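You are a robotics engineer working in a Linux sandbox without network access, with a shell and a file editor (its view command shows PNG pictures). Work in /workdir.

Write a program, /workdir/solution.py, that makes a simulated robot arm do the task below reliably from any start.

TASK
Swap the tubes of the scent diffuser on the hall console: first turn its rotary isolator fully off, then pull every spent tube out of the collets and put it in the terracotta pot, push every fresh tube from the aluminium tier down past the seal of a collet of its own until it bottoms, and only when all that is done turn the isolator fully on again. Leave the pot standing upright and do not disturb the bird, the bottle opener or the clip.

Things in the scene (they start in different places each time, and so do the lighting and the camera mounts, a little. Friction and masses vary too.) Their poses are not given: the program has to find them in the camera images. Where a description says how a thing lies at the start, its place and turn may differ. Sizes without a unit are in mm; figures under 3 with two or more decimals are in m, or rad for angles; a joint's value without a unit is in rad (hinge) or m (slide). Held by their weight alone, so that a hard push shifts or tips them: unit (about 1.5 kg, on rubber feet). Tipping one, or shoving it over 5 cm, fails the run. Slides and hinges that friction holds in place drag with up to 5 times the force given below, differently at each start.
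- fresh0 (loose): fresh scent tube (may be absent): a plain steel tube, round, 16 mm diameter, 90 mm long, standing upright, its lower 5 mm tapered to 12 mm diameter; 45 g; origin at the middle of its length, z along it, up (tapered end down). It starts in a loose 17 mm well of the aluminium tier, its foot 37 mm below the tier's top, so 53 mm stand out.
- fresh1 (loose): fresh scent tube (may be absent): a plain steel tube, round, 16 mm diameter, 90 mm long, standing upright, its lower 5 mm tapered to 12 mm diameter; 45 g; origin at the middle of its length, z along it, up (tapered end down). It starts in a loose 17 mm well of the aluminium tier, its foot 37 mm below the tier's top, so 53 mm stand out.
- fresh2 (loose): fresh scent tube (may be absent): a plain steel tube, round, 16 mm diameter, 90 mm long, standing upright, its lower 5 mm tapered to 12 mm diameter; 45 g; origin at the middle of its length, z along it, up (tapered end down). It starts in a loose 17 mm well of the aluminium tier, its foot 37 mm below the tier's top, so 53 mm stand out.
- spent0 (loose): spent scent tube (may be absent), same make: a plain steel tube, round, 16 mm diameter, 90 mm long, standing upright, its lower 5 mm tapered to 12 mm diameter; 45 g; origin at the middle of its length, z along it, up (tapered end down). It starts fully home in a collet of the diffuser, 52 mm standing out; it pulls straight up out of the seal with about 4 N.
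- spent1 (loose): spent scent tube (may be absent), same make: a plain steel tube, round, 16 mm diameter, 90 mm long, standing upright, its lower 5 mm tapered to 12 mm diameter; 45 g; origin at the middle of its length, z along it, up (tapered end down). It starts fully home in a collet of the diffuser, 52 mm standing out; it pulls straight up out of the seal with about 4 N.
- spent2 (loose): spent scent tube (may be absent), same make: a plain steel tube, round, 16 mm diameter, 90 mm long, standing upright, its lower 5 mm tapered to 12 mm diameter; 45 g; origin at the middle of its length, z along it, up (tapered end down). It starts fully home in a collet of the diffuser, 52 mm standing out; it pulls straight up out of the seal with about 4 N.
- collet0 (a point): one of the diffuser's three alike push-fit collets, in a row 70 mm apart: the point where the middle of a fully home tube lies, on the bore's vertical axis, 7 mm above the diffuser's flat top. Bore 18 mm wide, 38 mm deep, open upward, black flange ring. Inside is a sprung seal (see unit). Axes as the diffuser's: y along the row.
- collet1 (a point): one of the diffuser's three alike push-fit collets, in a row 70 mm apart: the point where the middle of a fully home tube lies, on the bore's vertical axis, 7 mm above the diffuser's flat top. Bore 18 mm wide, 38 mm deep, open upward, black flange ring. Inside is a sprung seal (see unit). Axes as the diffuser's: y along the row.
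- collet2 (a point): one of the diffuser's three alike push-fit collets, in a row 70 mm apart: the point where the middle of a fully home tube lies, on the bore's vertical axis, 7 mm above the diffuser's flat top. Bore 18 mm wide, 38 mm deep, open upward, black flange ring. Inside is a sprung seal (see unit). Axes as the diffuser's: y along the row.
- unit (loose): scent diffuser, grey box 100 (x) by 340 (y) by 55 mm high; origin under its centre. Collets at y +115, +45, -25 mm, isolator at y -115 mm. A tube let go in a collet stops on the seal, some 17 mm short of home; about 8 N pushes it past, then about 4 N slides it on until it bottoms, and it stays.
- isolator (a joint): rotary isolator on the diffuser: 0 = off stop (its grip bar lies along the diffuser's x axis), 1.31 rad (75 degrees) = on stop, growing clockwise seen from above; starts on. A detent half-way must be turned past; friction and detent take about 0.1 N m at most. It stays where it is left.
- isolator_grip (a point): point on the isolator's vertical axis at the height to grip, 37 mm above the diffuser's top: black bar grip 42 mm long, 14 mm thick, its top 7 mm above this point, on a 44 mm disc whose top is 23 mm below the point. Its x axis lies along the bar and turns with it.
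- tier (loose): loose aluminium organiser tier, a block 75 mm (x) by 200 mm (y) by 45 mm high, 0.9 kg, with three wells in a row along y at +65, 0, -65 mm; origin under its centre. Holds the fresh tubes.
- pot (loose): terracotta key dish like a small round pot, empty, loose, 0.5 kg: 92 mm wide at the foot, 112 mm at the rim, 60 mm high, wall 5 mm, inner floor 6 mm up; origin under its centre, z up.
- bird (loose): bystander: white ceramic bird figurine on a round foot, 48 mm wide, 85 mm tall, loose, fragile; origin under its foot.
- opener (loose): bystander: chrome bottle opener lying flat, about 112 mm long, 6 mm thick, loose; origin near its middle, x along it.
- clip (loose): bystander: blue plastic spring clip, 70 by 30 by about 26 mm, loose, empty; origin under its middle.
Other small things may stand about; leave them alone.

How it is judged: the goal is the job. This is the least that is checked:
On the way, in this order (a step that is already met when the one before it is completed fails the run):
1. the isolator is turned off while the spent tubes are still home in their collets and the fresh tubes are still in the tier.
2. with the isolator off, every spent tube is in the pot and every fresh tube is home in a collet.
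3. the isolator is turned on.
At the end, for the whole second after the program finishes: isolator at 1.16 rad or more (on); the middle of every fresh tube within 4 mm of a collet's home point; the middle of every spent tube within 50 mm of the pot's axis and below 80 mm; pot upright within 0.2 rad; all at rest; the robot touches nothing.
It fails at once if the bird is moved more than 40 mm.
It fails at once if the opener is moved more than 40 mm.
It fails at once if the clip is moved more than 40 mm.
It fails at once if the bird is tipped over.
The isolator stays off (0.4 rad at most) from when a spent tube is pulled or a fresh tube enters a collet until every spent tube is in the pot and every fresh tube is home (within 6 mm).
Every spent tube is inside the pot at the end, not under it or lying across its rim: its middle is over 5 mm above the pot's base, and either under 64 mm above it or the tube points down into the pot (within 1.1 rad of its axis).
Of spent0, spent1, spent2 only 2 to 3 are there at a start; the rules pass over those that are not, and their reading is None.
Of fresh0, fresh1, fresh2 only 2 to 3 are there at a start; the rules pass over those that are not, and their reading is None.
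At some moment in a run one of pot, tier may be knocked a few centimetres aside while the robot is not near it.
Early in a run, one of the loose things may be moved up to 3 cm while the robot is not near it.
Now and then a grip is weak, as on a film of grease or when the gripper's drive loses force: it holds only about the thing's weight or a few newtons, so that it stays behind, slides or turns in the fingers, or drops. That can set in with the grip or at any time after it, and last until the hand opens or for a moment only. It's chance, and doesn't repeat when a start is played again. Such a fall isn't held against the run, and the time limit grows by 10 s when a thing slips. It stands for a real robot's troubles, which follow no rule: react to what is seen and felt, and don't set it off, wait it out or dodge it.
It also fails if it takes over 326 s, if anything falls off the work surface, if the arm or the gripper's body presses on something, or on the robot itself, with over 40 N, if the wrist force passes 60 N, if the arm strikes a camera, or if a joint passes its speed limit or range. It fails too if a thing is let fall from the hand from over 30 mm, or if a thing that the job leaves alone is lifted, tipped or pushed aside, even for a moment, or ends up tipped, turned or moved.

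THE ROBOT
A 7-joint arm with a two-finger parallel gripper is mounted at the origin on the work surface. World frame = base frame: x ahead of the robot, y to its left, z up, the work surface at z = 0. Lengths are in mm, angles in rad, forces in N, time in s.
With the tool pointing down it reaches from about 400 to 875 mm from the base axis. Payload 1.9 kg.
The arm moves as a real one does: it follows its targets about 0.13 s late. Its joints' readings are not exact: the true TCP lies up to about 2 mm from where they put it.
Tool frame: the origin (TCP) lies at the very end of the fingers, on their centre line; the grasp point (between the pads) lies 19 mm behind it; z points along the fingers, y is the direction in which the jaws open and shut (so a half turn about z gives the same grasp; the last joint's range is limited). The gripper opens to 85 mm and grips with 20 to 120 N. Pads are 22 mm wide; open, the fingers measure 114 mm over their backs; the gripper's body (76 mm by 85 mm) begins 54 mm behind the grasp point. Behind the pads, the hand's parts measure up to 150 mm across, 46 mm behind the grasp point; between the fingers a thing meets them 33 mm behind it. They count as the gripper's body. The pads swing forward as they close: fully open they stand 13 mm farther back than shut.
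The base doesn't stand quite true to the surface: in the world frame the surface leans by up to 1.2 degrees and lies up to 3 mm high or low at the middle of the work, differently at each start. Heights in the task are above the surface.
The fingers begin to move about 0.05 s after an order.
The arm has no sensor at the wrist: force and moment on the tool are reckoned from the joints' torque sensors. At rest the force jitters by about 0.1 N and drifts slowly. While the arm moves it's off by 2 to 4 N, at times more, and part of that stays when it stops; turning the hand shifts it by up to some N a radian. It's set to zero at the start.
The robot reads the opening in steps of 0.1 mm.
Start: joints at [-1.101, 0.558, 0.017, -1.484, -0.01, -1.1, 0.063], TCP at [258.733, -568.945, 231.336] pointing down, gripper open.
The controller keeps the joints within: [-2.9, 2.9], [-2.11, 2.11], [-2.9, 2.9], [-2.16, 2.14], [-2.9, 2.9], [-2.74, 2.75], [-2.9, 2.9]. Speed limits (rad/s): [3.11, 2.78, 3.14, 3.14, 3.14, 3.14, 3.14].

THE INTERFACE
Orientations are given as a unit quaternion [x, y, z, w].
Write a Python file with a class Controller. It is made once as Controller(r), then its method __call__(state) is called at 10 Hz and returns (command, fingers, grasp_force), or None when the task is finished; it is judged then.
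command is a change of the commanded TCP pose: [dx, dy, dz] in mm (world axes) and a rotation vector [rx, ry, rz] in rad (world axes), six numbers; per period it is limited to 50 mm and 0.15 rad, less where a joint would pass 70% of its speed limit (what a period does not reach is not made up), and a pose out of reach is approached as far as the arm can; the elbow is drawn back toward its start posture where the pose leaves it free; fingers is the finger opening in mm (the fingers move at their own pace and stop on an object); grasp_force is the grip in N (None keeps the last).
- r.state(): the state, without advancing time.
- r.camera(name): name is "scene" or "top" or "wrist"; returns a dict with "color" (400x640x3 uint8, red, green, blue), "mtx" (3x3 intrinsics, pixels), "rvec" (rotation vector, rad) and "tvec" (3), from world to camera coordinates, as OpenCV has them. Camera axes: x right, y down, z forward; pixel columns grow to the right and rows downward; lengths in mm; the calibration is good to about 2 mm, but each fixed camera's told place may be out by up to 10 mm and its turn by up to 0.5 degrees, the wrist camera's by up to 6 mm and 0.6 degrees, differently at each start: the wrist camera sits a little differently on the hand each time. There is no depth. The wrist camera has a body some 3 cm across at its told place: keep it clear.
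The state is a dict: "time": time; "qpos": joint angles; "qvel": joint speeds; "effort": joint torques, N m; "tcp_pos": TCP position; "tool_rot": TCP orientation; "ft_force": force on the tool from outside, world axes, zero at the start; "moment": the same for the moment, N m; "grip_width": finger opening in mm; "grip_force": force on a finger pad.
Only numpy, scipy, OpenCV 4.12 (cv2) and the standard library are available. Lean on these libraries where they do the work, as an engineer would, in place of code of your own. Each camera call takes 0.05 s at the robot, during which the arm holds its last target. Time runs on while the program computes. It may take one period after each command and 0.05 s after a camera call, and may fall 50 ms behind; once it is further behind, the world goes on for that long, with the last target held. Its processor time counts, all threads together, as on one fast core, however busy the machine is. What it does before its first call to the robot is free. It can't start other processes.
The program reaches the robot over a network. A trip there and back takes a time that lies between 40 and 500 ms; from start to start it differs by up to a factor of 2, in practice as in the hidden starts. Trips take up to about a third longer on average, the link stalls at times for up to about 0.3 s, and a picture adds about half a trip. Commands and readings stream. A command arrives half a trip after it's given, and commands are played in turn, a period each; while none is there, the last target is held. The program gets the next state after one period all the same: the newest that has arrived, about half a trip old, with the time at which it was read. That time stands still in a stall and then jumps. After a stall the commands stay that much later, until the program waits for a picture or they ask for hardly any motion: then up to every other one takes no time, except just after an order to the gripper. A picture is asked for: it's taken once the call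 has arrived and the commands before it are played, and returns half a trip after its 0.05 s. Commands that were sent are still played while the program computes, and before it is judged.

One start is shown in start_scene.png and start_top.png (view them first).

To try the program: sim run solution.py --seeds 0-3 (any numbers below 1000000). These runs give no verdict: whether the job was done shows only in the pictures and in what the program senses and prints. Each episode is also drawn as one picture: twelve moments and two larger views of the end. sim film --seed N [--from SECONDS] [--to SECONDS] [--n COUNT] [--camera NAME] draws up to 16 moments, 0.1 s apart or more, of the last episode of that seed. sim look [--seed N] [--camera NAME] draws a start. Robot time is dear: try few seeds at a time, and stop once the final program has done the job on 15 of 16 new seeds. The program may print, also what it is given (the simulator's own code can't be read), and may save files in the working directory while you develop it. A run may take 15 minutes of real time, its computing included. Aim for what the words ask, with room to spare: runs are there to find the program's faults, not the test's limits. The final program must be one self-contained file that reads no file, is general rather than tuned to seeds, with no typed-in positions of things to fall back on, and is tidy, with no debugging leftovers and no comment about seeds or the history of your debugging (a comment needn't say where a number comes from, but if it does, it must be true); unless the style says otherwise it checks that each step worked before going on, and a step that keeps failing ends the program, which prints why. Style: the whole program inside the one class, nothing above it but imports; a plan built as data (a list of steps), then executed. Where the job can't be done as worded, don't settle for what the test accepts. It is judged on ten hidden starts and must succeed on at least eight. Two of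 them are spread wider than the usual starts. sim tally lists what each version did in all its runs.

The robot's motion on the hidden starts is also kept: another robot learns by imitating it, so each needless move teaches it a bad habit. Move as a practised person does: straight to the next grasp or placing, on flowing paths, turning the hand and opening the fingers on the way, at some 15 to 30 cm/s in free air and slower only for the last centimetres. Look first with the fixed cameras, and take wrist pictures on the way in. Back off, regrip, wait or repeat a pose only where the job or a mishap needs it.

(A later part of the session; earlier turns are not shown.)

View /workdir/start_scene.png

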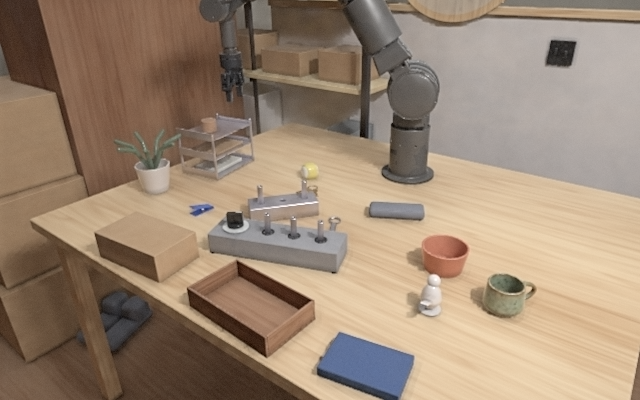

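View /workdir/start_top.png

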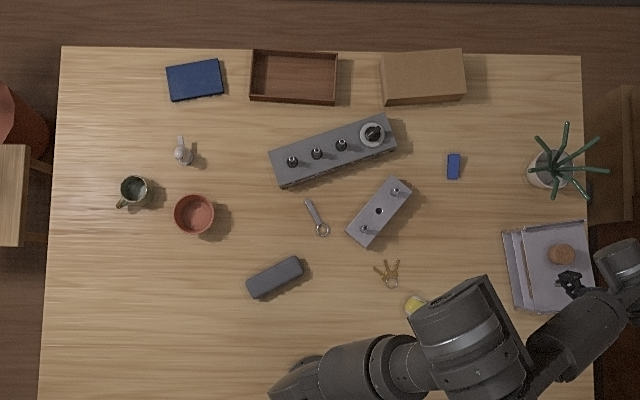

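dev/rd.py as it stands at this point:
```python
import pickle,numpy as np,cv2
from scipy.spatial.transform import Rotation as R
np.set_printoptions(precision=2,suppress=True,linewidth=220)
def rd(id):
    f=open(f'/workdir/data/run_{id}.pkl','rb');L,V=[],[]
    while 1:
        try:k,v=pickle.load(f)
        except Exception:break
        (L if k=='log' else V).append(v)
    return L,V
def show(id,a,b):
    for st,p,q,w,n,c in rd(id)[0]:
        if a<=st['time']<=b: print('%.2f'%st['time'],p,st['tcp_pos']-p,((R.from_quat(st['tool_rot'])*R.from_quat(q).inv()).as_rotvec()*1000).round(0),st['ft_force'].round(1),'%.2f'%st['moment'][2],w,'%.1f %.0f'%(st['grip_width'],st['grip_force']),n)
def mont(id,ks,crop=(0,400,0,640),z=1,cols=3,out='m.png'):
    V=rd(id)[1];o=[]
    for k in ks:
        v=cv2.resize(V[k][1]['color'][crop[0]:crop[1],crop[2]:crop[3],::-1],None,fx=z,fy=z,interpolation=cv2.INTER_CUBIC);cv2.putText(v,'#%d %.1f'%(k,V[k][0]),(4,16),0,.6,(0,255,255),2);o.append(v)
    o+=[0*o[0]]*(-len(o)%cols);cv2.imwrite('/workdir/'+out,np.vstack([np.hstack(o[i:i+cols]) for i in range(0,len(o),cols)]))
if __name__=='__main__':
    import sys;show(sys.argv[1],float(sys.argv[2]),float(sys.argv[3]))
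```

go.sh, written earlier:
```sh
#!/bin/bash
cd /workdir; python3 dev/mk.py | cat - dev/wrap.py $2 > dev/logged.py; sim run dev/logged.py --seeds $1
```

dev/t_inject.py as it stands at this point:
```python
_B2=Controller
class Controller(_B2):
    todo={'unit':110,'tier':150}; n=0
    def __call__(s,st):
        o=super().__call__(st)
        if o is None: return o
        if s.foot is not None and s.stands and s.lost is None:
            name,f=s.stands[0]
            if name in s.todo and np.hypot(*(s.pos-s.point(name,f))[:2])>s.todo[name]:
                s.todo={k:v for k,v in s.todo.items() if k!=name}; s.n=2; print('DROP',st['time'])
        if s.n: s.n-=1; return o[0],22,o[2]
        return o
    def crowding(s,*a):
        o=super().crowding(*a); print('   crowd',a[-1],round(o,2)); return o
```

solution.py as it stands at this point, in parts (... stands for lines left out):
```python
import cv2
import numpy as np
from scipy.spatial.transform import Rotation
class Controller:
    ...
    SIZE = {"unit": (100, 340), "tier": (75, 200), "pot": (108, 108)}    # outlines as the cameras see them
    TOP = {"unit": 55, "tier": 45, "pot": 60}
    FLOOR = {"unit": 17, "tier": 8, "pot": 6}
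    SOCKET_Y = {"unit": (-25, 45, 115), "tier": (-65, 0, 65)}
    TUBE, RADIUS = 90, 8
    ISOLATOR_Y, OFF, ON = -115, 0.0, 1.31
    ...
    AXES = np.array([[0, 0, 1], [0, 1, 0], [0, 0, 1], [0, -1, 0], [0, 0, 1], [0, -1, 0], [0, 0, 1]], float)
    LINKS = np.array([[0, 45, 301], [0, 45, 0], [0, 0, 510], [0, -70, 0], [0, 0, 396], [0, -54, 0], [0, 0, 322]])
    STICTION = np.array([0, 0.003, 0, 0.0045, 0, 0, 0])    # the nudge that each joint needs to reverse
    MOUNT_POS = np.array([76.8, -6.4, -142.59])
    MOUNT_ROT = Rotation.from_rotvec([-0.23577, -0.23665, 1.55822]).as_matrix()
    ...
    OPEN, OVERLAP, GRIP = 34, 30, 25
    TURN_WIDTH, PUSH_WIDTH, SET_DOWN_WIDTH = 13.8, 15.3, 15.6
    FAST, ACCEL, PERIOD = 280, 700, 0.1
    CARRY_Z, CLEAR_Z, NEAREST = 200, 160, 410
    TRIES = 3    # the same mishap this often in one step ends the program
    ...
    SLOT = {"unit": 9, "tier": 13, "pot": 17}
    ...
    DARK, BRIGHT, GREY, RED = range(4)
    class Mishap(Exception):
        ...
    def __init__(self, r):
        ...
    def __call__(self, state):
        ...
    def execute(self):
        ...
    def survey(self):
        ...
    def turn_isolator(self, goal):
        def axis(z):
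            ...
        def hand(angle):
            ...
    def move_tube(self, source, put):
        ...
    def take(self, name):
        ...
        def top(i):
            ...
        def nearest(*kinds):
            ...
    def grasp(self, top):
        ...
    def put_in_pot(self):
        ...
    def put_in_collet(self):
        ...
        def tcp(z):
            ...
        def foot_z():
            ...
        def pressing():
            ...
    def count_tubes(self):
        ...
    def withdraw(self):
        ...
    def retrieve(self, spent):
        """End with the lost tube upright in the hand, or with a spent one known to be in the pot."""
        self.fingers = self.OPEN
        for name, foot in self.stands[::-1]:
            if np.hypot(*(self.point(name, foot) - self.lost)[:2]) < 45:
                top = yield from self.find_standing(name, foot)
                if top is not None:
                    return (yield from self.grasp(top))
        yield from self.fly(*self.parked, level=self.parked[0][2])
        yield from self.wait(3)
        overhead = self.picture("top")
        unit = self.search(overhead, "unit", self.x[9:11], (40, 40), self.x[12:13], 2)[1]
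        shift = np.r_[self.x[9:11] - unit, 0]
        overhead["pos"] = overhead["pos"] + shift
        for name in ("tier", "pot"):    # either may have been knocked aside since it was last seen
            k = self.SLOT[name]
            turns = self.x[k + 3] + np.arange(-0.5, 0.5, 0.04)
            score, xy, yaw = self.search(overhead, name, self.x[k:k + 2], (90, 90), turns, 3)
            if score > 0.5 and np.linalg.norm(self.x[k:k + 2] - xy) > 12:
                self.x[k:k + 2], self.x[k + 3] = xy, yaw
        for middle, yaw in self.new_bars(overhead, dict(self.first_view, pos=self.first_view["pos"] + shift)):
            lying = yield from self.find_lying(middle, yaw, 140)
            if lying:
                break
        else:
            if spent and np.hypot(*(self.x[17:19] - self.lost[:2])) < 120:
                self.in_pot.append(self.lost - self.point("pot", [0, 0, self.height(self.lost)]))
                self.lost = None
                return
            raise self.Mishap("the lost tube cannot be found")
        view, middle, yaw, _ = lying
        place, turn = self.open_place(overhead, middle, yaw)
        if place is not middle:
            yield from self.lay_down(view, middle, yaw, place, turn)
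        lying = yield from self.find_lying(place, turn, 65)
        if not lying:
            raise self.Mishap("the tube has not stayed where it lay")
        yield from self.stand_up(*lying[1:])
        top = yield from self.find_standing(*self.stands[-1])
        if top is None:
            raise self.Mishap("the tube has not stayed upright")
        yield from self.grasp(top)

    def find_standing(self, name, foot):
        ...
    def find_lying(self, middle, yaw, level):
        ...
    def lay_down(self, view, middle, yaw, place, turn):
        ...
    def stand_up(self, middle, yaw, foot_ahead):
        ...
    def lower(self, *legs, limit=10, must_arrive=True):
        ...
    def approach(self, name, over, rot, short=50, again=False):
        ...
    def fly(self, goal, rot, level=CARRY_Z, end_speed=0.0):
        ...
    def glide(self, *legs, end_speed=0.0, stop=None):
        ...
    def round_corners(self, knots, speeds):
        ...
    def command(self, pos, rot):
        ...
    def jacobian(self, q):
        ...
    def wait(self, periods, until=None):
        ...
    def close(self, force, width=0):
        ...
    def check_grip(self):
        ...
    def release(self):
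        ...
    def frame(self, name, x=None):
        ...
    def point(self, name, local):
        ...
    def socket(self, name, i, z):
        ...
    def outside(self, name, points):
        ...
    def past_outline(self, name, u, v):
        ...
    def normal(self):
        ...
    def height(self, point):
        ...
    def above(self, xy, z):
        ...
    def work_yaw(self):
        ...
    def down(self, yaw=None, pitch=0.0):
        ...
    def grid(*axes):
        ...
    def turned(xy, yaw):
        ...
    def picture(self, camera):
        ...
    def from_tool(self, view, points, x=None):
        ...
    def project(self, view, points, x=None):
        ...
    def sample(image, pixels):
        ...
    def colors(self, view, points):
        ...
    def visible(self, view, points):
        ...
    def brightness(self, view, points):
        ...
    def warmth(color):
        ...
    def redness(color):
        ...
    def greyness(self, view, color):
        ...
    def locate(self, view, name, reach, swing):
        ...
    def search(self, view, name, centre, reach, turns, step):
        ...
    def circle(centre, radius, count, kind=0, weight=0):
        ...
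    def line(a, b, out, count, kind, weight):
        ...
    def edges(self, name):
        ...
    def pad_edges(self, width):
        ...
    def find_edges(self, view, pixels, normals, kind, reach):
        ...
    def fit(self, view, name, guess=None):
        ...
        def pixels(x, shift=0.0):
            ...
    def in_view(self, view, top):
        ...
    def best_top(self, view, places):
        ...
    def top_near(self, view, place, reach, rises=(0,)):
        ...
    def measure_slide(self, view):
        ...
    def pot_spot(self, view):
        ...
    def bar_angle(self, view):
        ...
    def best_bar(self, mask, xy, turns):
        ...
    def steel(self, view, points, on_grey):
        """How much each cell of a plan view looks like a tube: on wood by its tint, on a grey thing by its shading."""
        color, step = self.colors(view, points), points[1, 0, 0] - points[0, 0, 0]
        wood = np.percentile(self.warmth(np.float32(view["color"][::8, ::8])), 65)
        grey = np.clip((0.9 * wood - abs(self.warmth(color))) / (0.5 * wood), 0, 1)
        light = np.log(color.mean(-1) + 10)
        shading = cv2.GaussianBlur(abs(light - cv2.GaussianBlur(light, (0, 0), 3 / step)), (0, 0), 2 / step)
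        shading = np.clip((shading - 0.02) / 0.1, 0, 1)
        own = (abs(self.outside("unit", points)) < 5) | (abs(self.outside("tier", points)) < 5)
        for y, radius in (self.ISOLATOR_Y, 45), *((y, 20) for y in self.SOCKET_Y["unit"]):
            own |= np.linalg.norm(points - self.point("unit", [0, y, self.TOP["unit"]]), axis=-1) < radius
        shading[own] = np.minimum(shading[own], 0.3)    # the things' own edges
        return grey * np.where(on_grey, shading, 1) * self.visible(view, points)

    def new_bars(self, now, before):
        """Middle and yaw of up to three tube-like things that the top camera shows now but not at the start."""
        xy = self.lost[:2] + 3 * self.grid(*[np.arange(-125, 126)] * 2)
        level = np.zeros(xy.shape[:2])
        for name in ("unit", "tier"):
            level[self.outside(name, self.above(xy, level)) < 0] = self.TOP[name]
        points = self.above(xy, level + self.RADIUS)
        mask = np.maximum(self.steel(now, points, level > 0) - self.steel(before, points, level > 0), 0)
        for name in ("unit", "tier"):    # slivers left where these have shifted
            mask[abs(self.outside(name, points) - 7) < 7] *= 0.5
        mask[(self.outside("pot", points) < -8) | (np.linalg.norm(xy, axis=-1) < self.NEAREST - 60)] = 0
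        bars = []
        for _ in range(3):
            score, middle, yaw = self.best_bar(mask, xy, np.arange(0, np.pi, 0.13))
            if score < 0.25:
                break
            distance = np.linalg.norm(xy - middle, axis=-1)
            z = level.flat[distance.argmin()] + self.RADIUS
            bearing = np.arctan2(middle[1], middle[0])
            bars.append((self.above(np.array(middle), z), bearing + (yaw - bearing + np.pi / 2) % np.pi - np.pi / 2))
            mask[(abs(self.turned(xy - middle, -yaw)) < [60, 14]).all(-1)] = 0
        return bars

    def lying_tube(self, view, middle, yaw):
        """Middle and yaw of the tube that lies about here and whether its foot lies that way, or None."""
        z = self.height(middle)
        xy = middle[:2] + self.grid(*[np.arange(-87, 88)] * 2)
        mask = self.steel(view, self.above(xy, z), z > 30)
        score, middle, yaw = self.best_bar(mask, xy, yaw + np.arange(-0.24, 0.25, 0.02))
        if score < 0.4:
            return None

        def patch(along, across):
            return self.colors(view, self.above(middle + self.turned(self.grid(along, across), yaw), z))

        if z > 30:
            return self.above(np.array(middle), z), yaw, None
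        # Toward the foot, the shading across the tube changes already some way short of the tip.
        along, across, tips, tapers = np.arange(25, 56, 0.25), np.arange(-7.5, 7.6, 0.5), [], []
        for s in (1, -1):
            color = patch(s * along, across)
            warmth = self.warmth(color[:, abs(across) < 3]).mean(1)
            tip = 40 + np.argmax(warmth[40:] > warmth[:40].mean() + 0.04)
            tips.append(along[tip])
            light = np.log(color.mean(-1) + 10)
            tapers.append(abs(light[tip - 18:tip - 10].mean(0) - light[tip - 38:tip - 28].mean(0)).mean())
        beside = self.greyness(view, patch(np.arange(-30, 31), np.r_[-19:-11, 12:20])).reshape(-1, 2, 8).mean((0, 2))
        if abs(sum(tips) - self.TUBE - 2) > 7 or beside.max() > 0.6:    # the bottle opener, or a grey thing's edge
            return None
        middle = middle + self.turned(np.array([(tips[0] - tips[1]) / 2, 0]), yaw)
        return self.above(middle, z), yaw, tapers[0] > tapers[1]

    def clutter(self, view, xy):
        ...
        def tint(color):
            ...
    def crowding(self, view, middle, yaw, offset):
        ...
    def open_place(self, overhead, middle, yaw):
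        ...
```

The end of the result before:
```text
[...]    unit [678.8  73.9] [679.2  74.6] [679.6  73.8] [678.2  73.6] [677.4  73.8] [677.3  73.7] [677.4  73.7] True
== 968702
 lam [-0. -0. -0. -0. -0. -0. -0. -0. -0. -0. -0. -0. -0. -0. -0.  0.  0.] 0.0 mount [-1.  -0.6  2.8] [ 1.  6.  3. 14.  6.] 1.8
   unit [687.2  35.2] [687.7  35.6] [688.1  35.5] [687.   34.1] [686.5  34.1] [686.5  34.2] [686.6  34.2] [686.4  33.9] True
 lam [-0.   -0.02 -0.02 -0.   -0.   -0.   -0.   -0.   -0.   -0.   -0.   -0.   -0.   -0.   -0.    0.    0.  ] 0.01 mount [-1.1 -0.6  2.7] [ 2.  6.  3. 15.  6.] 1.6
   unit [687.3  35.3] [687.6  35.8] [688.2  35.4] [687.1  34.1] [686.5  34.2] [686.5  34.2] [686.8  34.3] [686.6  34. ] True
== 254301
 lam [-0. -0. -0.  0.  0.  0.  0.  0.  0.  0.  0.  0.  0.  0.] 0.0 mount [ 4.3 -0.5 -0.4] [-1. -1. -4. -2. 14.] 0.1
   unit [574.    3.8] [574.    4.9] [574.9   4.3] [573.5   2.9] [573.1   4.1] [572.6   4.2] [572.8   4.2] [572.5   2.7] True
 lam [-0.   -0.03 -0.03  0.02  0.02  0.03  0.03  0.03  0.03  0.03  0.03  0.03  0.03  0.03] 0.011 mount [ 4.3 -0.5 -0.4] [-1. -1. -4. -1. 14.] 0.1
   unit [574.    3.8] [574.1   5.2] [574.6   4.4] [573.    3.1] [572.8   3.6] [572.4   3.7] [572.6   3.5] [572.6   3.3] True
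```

```bash
cd /workdir && dev/go.sh 11; dev/go.sh 9 dev/t_inject.py | grep -v crowd
```

```text
seed 11: ran (50.39 s, 0.07 s of it while the program computed)
  peaks (forces smoothed over 0.04 s; joint_speed as a share of its limit): {'wrist_N': 30.45, 'joint_speed': 0.24}
  printed:
    id 300622
    0.0 #1 None 1.00 [ 4.44 -1.08 -1.35  0.  ] [ 0. -2. -3.  0.  0.] 0.0
    2.2 #2 unit 0.95 [ 551.06 -111.87    0.01   -0.09] [ 1. -2. -3.  6.  5.] 0.2
       bar -0.027 1.12
    7.6 #4 unit 0.89 [ 553.05 -111.61   -0.03   -0.1 ] [ 2. -4. -3.  3. -5.] -0.5
       #4 top 3 None -0.01
       #4 top 3 [-0.5  0.1  0. ] 0.65
       #4 top 3 [-0.6  0.  -0. ] 0.6
    10.1 s, put a spent tube in the pot: the tube has slipped out of the fingers
    10.5 #5 unit 0.91 [ 553.09 -112.94   -0.03   -0.1 ] [ 2. -5. -3.  4. -4.] -0.5
       #5 top 1 [0.3 1.  1.7] 0.84
    14.2 #6 pot 0.84 [ 397.38 -323.62    0.     -0.  ] [ 2. -5. -3.  4. -4.] -0.5
       slide 1.4 0.25
       spot [-26.   0.   0.]
       #7 top 7 [-0.4 -0.1  0. ] 0.59
    18.4 #8 unit 0.92 [ 553.86 -111.4    -0.03   -0.1 ] [ 1. -5. -3.  4. -4.] -0.5
       #8 top 3 [-0.5 -0.1  0. ] 0.61
    22.4 #9 pot 0.90 [ 397.44 -323.76    0.     -0.  ] [ 1. -5. -3.  4. -4.] -0.5
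       slide -0.2 0.46
       spot [0. 0. 0.]
       #10 top 7 [ 0.  0. -0.] 0.52
    26.9 #11 tier 1.00 [571.73 154.46   0.01   1.5 ] [ 1. -5. -3.  4. -4.] -0.4
    27.5 #12 tier 0.99 [571.89 154.51  -0.08   1.5 ] [ 1. -5. -4.  4. -4.] -0.5
       #12 top 3 [-0.5  0.2  0. ] 0.79
       #12 top 3 [0.  0.2 0. ] 0.74
       #12 top 3 None -0.01
    30.9 #13 unit 0.94 [ 551.82 -112.26    0.01   -0.09] [-1. -3. -4.  3. -6.] -0.6
       slide 1.2 0.34
       #14 top 4 [-0.1 -0.6  0. ] 0.72
    35.6 #15 tier 1.00 [570.68 155.74  -0.03   1.5 ] [-0. -4. -4.  4. -5.] -0.5
       #15 top 3 [-0.5  0.5  0. ] 0.66
    39.3 #16 unit 0.90 [ 551.42 -112.22   -0.01   -0.09] [-1. -3. -4.  4. -6.] -0.6
       slide 0.8 0.22
       #17 top 4 [-0.2 -0.8 -0. ] 0.64
    44.0 #18 unit 0.88 [ 551.04 -112.65   -0.03   -0.09] [-1. -3. -4.  4. -6.] -0.5
       bar 1.308 0.84
    Done at 49.0 s: 2 spent tubes in the pot, 2 fresh ones home, the isolator at 1.31 rad.
seed 11 drawn, picture: /workdir/pics/film_46_11.png
1 run
seed 9: ran (83.36 s, 0.61 s of it while the program computed)
  peaks (forces smoothed over 0.04 s; joint_speed as a share of its limit): {'wrist_N': 24.88, 'joint_speed': 0.57}
  printed:
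    id 876880
    0.0 #1 None 1.00 [-0.08 -1.93  1.72 -0.  ] [-1. -1.  1.  0.  0.] 0.0
    2.8 #2 unit 0.98 [580.42  47.83  -0.03   0.25] [-3. -1.  0. -0.  5.] -0.6
       bar -0.012 0.71
    7.9 #4 unit 0.93 [580.2   48.66  -0.07   0.25] [-5.  0. -0. -6. -3.] -1.3
       #4 top 3 [ 1.   0.5 -0. ] 0.72
       #4 top 3 [ 0.4  0.4 -0. ] 0.7
       #4 top 3 [0.6 0.4 0. ] 0.74
    DROP 10.9
    11.4 s, put a spent tube in the pot: the tube has slipped out of the fingers
       #5 bars [(array([ 495., -134.,    8.]), np.float64(1.04)), (array([ 249., -257.,   10.]), np.float64(-2.36)), (array([ 261., -278.,   10.]), np.float64(-2.36))]
       #6 lying (array([ 492.48697095, -135.53845652,    7.87270643]), np.float64(0.9999999999999996), np.True_) 0.76 ([np.float32(0.09439522), np.float32(0.045721255)], np.float64(92.25))
       open (array([341.88548255, 430.8298003 ,   6.89394628]), np.float64(-0.27079632679489496))
       #8 lying (array([341.16281391, 431.03042442,   6.96901111]), np.float64(-0.27079632679489507), np.False_) 0.84 ([np.float32(0.020613287), np.float32(0.021196827)], np.float64(91.0))
    45.9 #10 unit 0.94 [580.79  48.53  -0.08   0.25] [-6.  1.  0. -8. -4.] -1.4
       #10 top 9 None 0.03
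    45.9 s, put a spent tube in the pot: the tube has not stayed upright
    46.2 #11 unit 0.95 [580.95  48.35  -0.08   0.25] [-5.  2.  0. -9. -5.] -1.5
       #11 top 9 None 0.03
       #12 bars [(array([417., 296.,  52.]), np.float64(0.39)), (array([510., 344.,  51.]), np.float64(0.65)), (array([489., 371.,  51.]), np.float64(0.39))]
       #13 lying None 0.39 None
       #14 lying None 0.36 None
       #15 lying None 0.18 None
    56.8 s, put a spent tube in the pot: the lost tube cannot be found
    58.5 #16 unit 0.93 [580.67  47.47  -0.08   0.25] [ -6.   1.   0. -10.  -5.] -1.5
       #16 top 9 None 0.04
       #17 bars [(array([417., 296.,  52.]), np.float64(0.39)), (array([510., 344.,  51.]), np.float64(0.65)), (array([489., 371.,  51.]), np.float64(0.39))]
       #18 lying None 0.4 None
       #19 lying None 0.37 None
       #20 lying None 0.18 None
    69.4 s, put a spent tube in the pot: the lost tube cannot be found
    71.1 #21 unit 0.94 [580.61  47.38  -0.08   0.25] [ -6.   1.   0. -11.  -5.] -1.5
       #21 top 9 None 0.04
       #22 bars [(array([417., 296.,  52.]), np.float64(0.39)), (array([510., 344.,  51.]), np.float64(0.65)), (array([489., 371.,  51.]), np.float64(0.39))]
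       #23 lying None 0.4 None
       #24 lying None 0.37 None
       #25 lying None 0.18 None
    81.8 s, put a spent tube in the pot: the lost tube cannot be found
    Stopped: could not put a spent tube in the pot, because the lost tube cannot be found.
seed 9 drawn, picture: /workdir/pics/film_47_9.png
1 run
```

```bash
cd /workdir && cat dev/off6.py; cat > dev/off11.py <<'E'
import sys;sys.path.insert(0,'dev');sys.path.insert(0,'.')
from rd import *
from solution import Controller
L,V=rd(876880);c=Controller(None);c.middle=V[-1][3];o=[]
for k,m,yaw in (6,[492.5,-135.5],1.0),(8,[341.2,431],-.27):
    c.x=V[k][2];v=V[k][1]
    xy=m+c.turned(c.grid(np.arange(-60,60,.12),np.arange(-16,16,.12)),yaw)
    o.append(np.uint8(c.colors(v,c.above(xy,8))).transpose(1,0,2)[:,:,::-1])
cv2.imwrite('m1.png',np.vstack(o))
mont(876880,[6,8],(0,400,60,580),1,2,'m2.png')
a,b=cv2.imread('m1.png'),cv2.imread('m2.png');cv2.imwrite('m.png',np.vstack([a,b[:,:a.shape[1]]]))
E
python3 dev/off11.py
```

View /workdir/m.png

```text
import sys,time;sys.path.insert(0,'dev')
from rd import *
exec(open('solution.py').read())
def mk(id,k):
    V=rd(id)[1];c=Controller(None);c.x=V[k][2].copy();c.middle=V[k][3];c.unit_flip=0;c.widths=None;return c,V
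for id,k,m,y,truth in((521903,9,[423,204],1.82,0),(521903,7,[576,158],1.82,0),(344317,8,[413,223],-1.27,0),(344317,6,[375,-203],-1.88,0),(876880,8,[340,432],-.27,1),(876880,6,[493,-135],1,1),(344317,18,[643,223],1.43,'?'),(906626,11,[497,-72],0,1),(906626,9,[497,-72],0,1),(521903,24,[582,-245],-.97,0),(344317,20,[589,394],-.8,'no'),(876880,13,[364,278],2.08,'no')):
    c,V=mk(id,k);o=c.lying_tube(V[k][1],c.above(np.array(m,float),8),y);print(id,k,truth,o,round(c.top_score,2),c.widths)
c,V=mk(906626,9)
for y in(.2,.35):print('opener',c.lying_tube(V[9][1],c.above(np.array([480,40.]),8),y),c.top_score)
for id,k,lost in((344317,19,[600,150]),(876880,12,[530,120]),(906626,12,[450,250]),(665522,12,[450,250]),(521903,23,[580,-230])):
    c,V=mk(id,k);ov=V[k][1];unit=c.search(ov,'unit',c.x[9:11],(40,40),c.x[12:13],2)[1];sh=np.r_[c.x[9:11]-unit,0];ov['pos']=ov['pos']+sh
    for name in('tier','pot'):
        j=c.SLOT[name];sc,xy,yaw=c.search(ov,name,c.x[j:j+2],(90,90),c.x[j+3]+np.arange(-.5,.5,.04),3);print('  ',name,round(sc,2),c.x[j:j+2]-xy)
        if sc>.5 and np.linalg.norm(c.x[j:j+2]-xy)>12: c.x[j:j+2],c.x[j+3]=xy,yaw
    bb=c.best_bar
    def f(*a):
        o=bb(*a);print('     ',round(o[0],2),np.array(o[1]));return o
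    c.best_bar=f;c.lost=np.r_[lost,0.];c.new_bars(ov,dict(V[0][1],pos=V[0][1]['pos']+sh))
```

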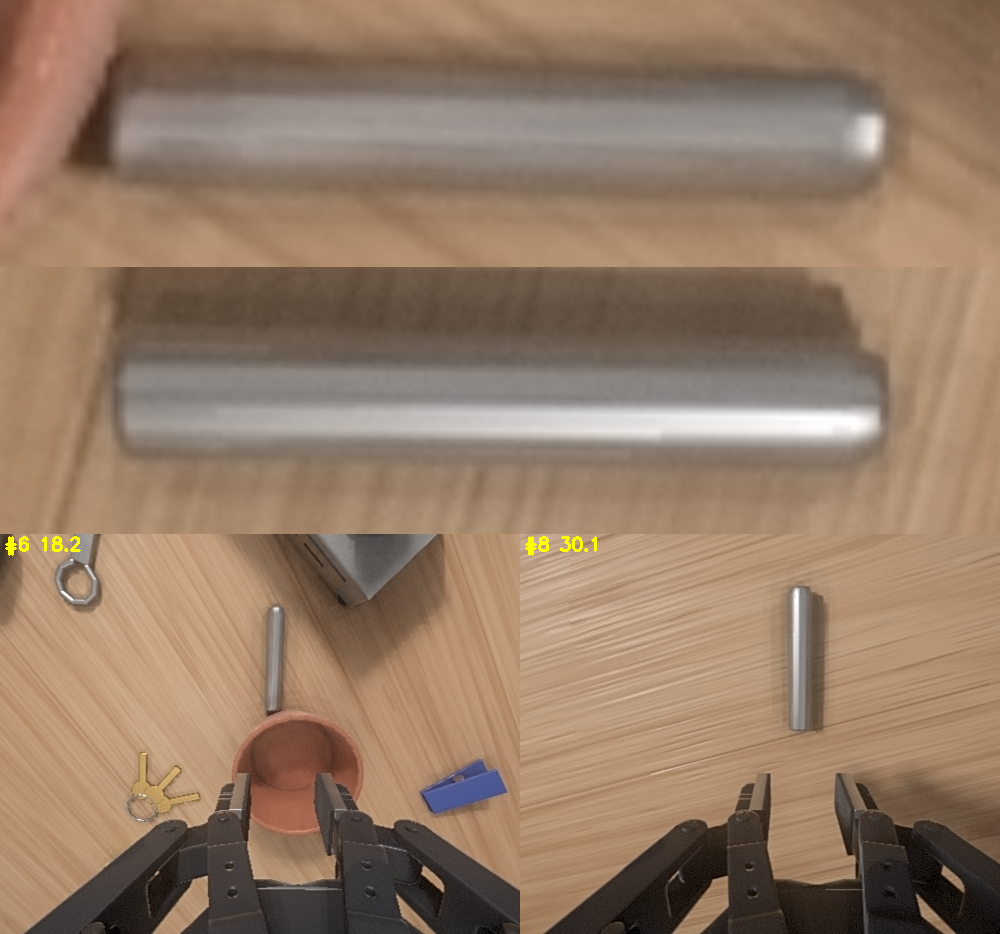

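```bash
cd /workdir && python3 - <<'E'
s=open('solution.py').read()
def rep(a,b):
    global s
    assert s.count(a)==1,a
    s=s.replace(a,b)
rep("view, middle, yaw, _ = lying","view, middle, yaw, first_sign = lying")
rep("        yield from self.stand_up(*lying[1:])\n","        _, middle, yaw, sign = lying\n        yield from self.stand_up(middle, yaw, foot_ahead=first_sign + sign > 0)\n")
rep('''"""Middle and yaw of the tube that lies about here and whether its foot lies that way, or None."""''','''"""Middle and yaw of the tube that lies about here and the log odds that its foot lies that way, or None."""''')
rep("z), yaw, None\n","z), yaw, 0.0\n")
rep("yaw, tapers[0] > tapers[1]","yaw, np.log(tapers[0] / tapers[1])")
rep("the log odds that its foot lies that way, or None.","a sign, positive if its foot lies that way; or None.")
open('solution.py','w').write(s)
E
awk 'length>120' solution.py; dev/go.sh 9 dev/t_inject.py | grep -v "crowd\| top \| unit \| tier \|slide"
```

```text
        yield from self.glide((tcp + 110 * up, self.FAST, self.down(yaw)), (tcp + (60 if crowding[offset] else 6) * up, 100))
seed 9: ran (101.44 s, 0.87 s of it while the program computed)
  peaks (forces smoothed over 0.04 s; joint_speed as a share of its limit): {'wrist_N': 24.03, 'joint_speed': 0.47}
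  printed:
    id 876880
    0.0 #1 None 1.00 [-0.08 -1.93  1.72 -0.  ] [-1. -1.  1.  0.  0.] 0.0
       bar -0.012 0.69
    DROP 10.6917
    11.2 s, put a spent tube in the pot: the tube has slipped out of the fingers
       #5 bars [(array([ 497., -135.,    8.]), np.float64(1.04)), (array([ 248., -258.,   10.]), np.float64(-2.36)), (array([ 260., -279.,   10.]), np.float64(-2.36))]
       #6 lying (array([ 493.27474067, -135.49319353,    8.06617616]), np.float64(1.0), np.float32(0.99415946)) 0.76 ([np.float32(0.10656624), np.float32(0.03943317)], np.float64(92.0))
       open (array([341.88548255, 430.8298003 ,   7.54712288]), np.float64(-0.27079632679489496))
       #8 lying (array([342.00523453, 430.79396089,   7.61963227]), np.float64(-0.2907963267948951), np.float32(0.09422839)) 0.84 ([np.float32(0.020926984), np.float32(0.019045122)], np.float64(90.75))
    47.8 #11 pot 0.87 [ 462.34 -233.72    0.      0.  ] [-5. -1.  1. -9. -3.] -1.3
       spot [-26.  -0.  -0.]
    55.9 #14 pot 0.84 [ 462.58 -233.45    0.      0.  ] [ -6.  -1.   1. -10.  -3.] -1.3
       spot [0. 0. 0.]
    64.3 #17 pot 0.79 [ 462.5  -233.49    0.      0.  ] [ -6.  -1.   0. -11.  -4.] -1.3
       spot [26. -0.  0.]
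    DROP 72.9667
    73.8 s, fit a fresh tube: the tube has slipped out of the fingers
       #23 bars [(array([477., 323.,  52.]), np.float64(0.52)), (array([372., 263.,  53.]), np.float64(0.91)), (array([555., 116.,  62.]), np.float64(1.17))]
       #24 lying (array([474.13739468, 324.16167529,  51.67056109]), np.float64(0.45999999999999996), 0.0) 0.45 None
       open (array([354.31768191, 446.49633849,   7.64711044]), np.float64(-0.07079632679489478))
    86.1 s, fit a fresh tube: the tube has slipped out of the fingers
       #26 bars [(array([477., 324.,  52.]), np.float64(0.39)), (array([375., 273.,  53.]), np.float64(0.65)), (array([546., 105.,  62.]), np.float64(0.91))]
       #27 lying (array([474.95029505, 324.77026993,  51.62456125]), np.float64(0.44999999999999996), 0.0) 0.45 None
       open (array([354.31768191, 446.49633849,   7.64136571]), np.float64(-0.07079632679489478))
    100.0 s, fit a fresh tube: the tube has slipped out of the fingers
    Stopped: could not fit a fresh tube, because the tube has slipped out of the fingers.
seed 9 drawn, picture: /workdir/pics/film_48_9.png
1 run
```

```bash
cd /workdir && cd dev; python3 -c "
import rd
rd.mont(876880,[0,23,24,26],(0,400,0,640),1.4,2,'m.png')"
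```

View /workdir/m.png

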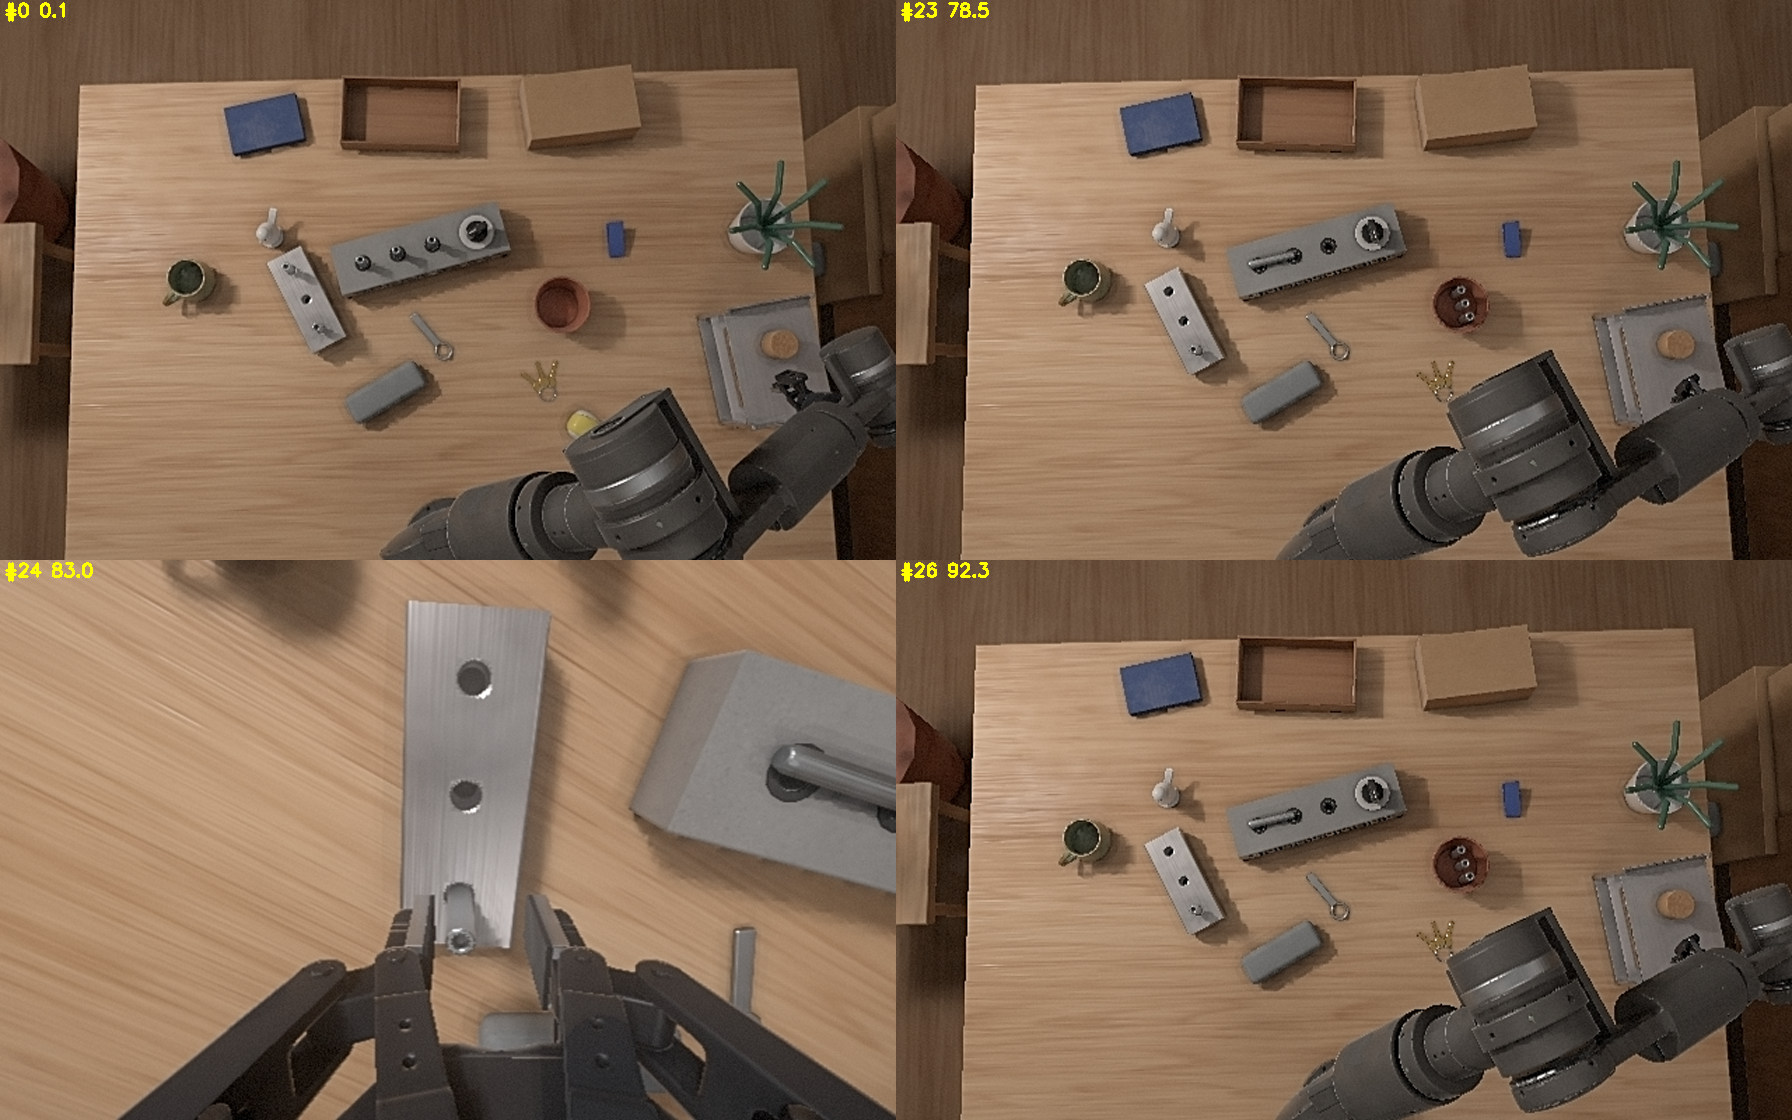

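```bash
cd /workdir && python3 - <<'E'
s=open('solution.py').read()
def rep(a,b):
    global s
    assert s.count(a)==1,a
    s=s.replace(a,b)
rep("""        own = (abs(self.outside("unit", points)) < 5) | (abs(self.outside("tier", points)) < 5)
        for y, radius in (self.ISOLATOR_Y, 45), *((y, 20) for y in self.SOCKET_Y["unit"]):
            own |= np.linalg.norm(points - self.point("unit", [0, y, self.TOP["unit"]]), axis=-1) < radius
        shading[own] = np.minimum(shading[own], 0.3)    # the things' own edges
        return grey * np.where(on_grey, shading, 1) * self.visible(view, points)
""","""        # The things' own edges, wells and collets are no sign of a tube, but a black flange that shows bright is.
        level = points - self.RADIUS * self.normal()
        rays = points - view["pos"]
        floor = points - rays * (self.RADIUS / (rays @ self.normal()))[..., None]
        own = (abs(self.outside("unit", floor)) < 7) | (abs(self.outside("tier", floor)) < 7)
        own |= np.linalg.norm(floor - self.point("unit", [0, self.ISOLATOR_Y, self.TOP["unit"]]), axis=-1) < 45
        wells, collets = (np.min([np.linalg.norm((floor - self.socket(name, i, self.TOP[name]))[..., :2], axis=-1)
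                                  for i in range(3)], axis=0) for name in ("tier", "unit"))
        shading[own | (wells < 16) | (collets < 23)] *= 0.15
        lid = self.brightness(view, self.point("unit", self.grid([-35, 35], np.arange(-60, 150, 20), [self.TOP["unit"]])))
        flange = collets < 15
        shading[flange] = np.clip((light[flange] - np.median(lid) + 0.5) / 0.3, 0, 1)
        return grey * np.where(on_grey, shading, 1) * self.visible(view, points)
""")
rep("        level = points - self.RADIUS * self.normal()\n","")
rep("""np.maximum(self.steel(now, points, level > 0) - self.steel(before, points, level > 0), 0)""","""np.maximum(self.steel(now, points, level > 0) - self.steel(before, points, False) * (level == 0), 0)""")
open('solution.py','w').write(s)
E
cat > dev/off12.py <<'E'
import sys,subprocess;sys.path.insert(0,'dev')
from rd import *
exec(subprocess.check_output(['python3','dev/mk.py']).decode())
def mk(id,k):
    V=rd(id)[1];c=Controller(None);c.x=np.r_[V[k][2],0][:22];c.middle=V[k][3];c.unit_flip=0;c.widths=None
    for v in V: v[1].setdefault('lag',np.zeros(3))
    return c,V
ims=[]
def show(m): ims.append(cv2.resize(np.uint8(255*m[::-1,::-1]),(500,500)))
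for id,k,lost in((876880,23,[560,130]),(876880,5,[500,-100]),(344317,19,[600,150]),(906626,12,[450,250]),(665522,12,[450,250]),(521903,23,[580,-230])):
    print(id,k)
    c,V=mk(id,k);ov=V[k][1];unit=c.search(ov,'unit',c.x[9:11],(40,40),c.x[12:13],2)[1];sh=np.r_[c.x[9:11]-unit,0];ov['pos']=ov['pos']+sh
    for name in('tier','pot'):
        j=c.SLOT[name];sc,xy,yaw=c.search(ov,name,c.x[j:j+2],(90,90),c.x[j+3]+np.arange(-.5,.5,.04),3)
        if sc>.5 and np.linalg.norm(c.x[j:j+2]-xy)>12: c.x[j:j+2],c.x[j+3]=xy,yaw
    bb=c.best_bar;n=[0]
    def f(*a):
        if not n[0]: show(a[0])
        n[0]+=1
        o=bb(*a);print('     ',round(o[0],2),np.array(o[1]).round(),round(o[2],2));return o
    c.best_bar=f;c.lost=np.r_[lost,0.];c.new_bars(ov,dict(V[0][1],pos=V[0][1]['pos']+sh))
c,V=mk(876880,24);bb=c.best_bar
def f(*a): show(a[0]);return bb(*a)
c.best_bar=f
print(c.lying_tube(V[24][1],c.above(np.array([477,323.]),53),.52),c.top_score)
print(c.lying_tube(V[24][1],c.point('unit',[0,80,63]),c.x[12]+np.pi/2),c.top_score)
cv2.imwrite('m.png',np.vstack([np.hstack(ims[:4]),np.hstack(ims[4:8])]))
E
python3 dev/off12.py
```

View /workdir/m.png

```text
876880 23
      0.42 [560. 136.] 1.69
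      0.21 [527. 382.] 2.08
876880 5
      0.61 [ 497. -133.] 1.04
      0.54 [ 248. -259.] 0.78
      0.55 [ 260. -280.] 0.78
344317 19
      0.69 [645. 225.] 1.43
      0.39 [531. 456.] 2.34
      0.37 [606. 378.] 2.34
906626 12
      0.51 [501. -65.] 3.12
      0.39 [390. 316.] 2.08
      0.26 [342. 364.] 0.91
665522 12
      0.74 [765.  58.] 1.17
      0.42 [453. 367.] 2.34
      0.17 [393. 451.] 2.21
521903 23
      0.48 [ 589. -245.] 2.21
      0.39 [ 271. -236.] 0.91
      0.42 [ 289. -251.] 0.91
None 0.06629671901464462
(array([549.31, 141.52,  61.64]), np.float64(1.7496254352480483), 0.0) 0.44598618149757385
```

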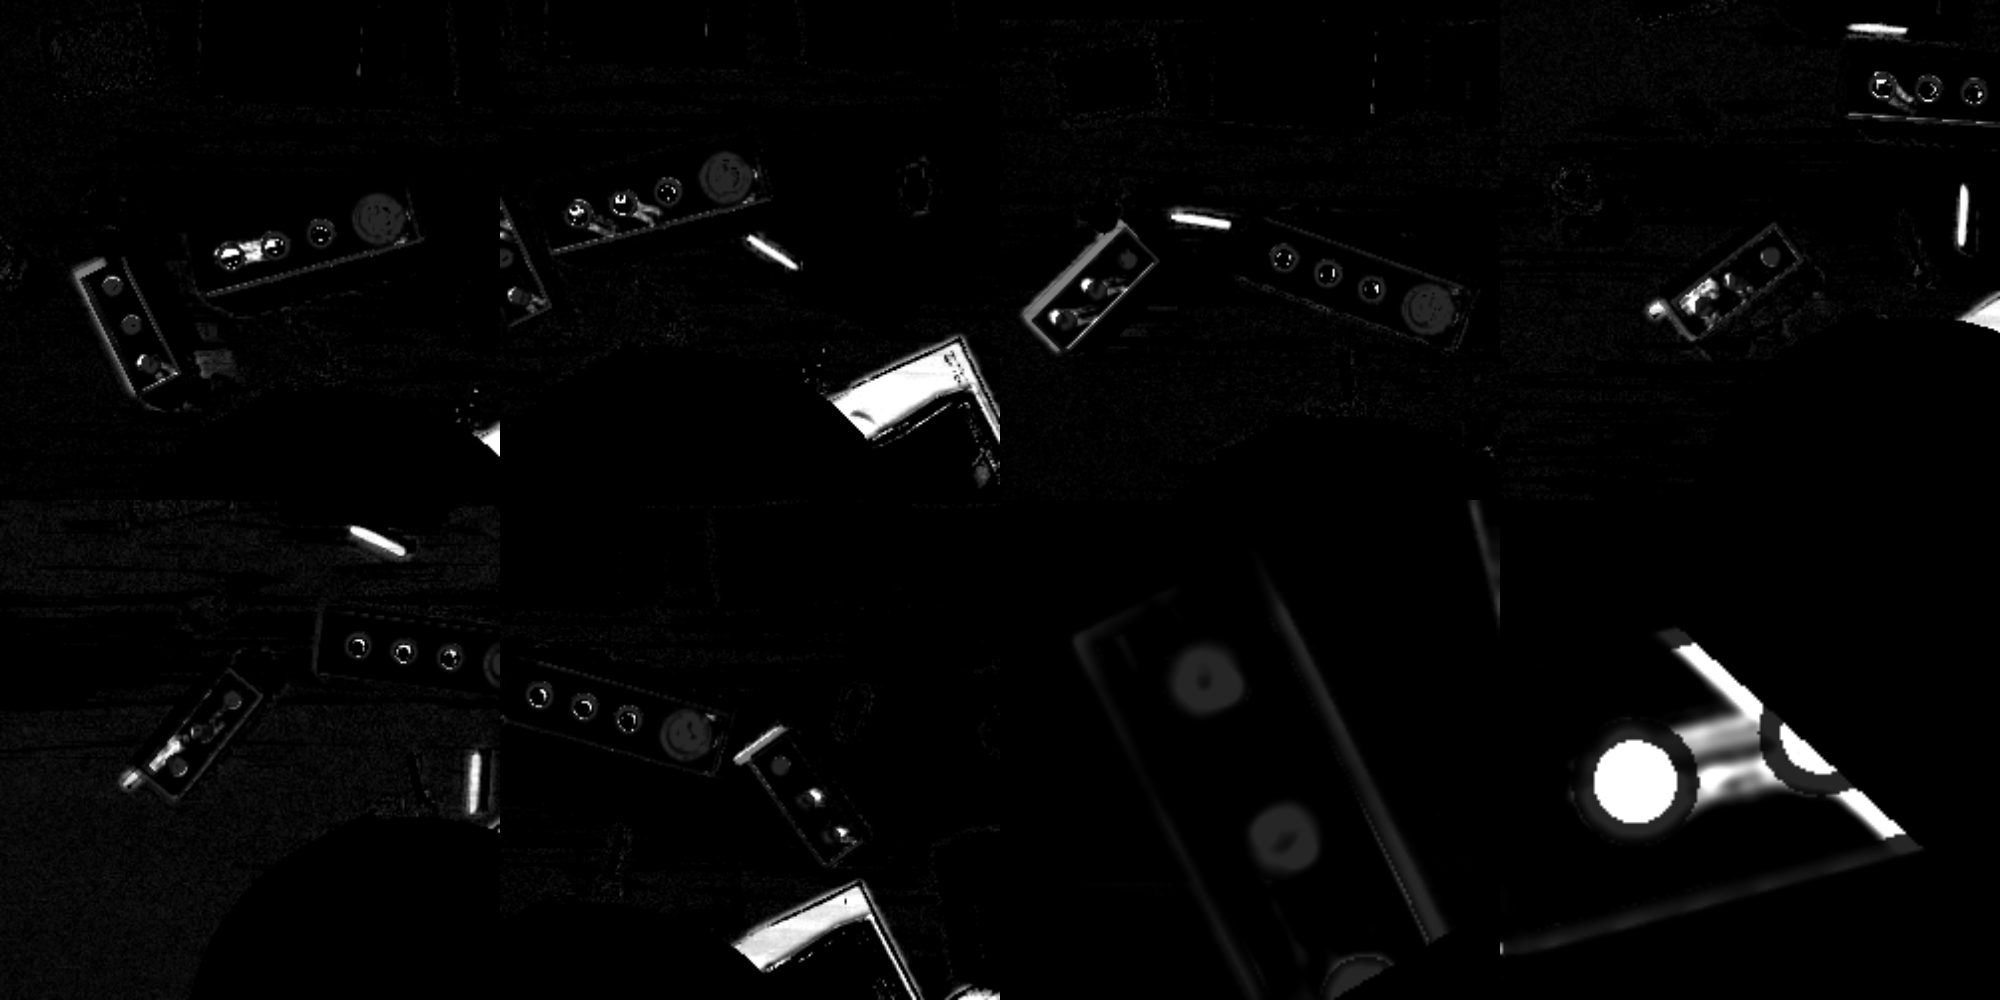

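```bash
cd /workdir && python3 - <<'E'
s=open('solution.py').read()
def rep(a,b):
    global s
    assert s.count(a)==1,a
    s=s.replace(a,b)
rep("""        lid = self.brightness(view, self.point("unit", self.grid([-35, 35], np.arange(-60, 150, 20), [self.TOP["unit"]])))
        flange = collets < 15
        shading[flange] = np.clip((light[flange] - np.median(lid) + 0.5) / 0.3, 0, 1)
""","""        lid = self.point("unit", self.grid([-35, 35], np.arange(-60, 150, 20), [self.TOP["unit"]]))
        flange = collets < 15
        shading[flange] = np.clip((light[flange] - np.percentile(self.brightness(view, lid), 80) + 0.5) / 0.3, 0, 1)
""")
rep("""        yield from self.glide((tcp + 110 * up, self.FAST, self.down(yaw)), (tcp + (60 if crowding[offset] else 6) * up, 100))
""","""        by_feel = 60 if crowding[offset] else 6
        yield from self.glide((tcp + 110 * up, self.FAST, self.down(yaw)), (tcp + by_feel * up, 100))
""")
open('solution.py','w').write(s)
E
sed "s/todo={'unit':110,'tier':150}/todo={'tier':150}/" dev/t_inject.py > dev/t_inject2.py; dev/go.sh 9 dev/t_inject2.py | grep -v " top \| unit \| tier \|slide"
```

```text
seed 9: ran (38.99 s, 0.21 s of it while the program computed)
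  peaks (forces smoothed over 0.04 s; joint_speed as a share of its limit): {'wrist_N': 24.03, 'joint_speed': 0.24}
  printed:
    id 876880
    0.0 #1 None 1.00 [-0.08 -1.93  1.72 -0.  ] [-1. -1.  1.  0.  0.] 0.0
       bar -0.012 0.69
    11.3 #5 pot 0.85 [ 461.27 -228.7     0.      0.  ] [-4.  0. -0. -8. -3.] -1.4
       spot [-26.   0.   0.]
    17.8 s, put a spent tube in the pot: the tube has slipped out of the fingers
       #9 bars []
    22.2 s, put a spent tube in the pot: the lost tube cannot be found
       #11 bars []
    29.7 s, put a spent tube in the pot: the lost tube cannot be found
       #13 bars []
    37.2 s, put a spent tube in the pot: the lost tube cannot be found
    Stopped: could not put a spent tube in the pot, because the lost tube cannot be found.
seed 9 drawn, picture: /workdir/pics/film_49_9.png
1 run
```

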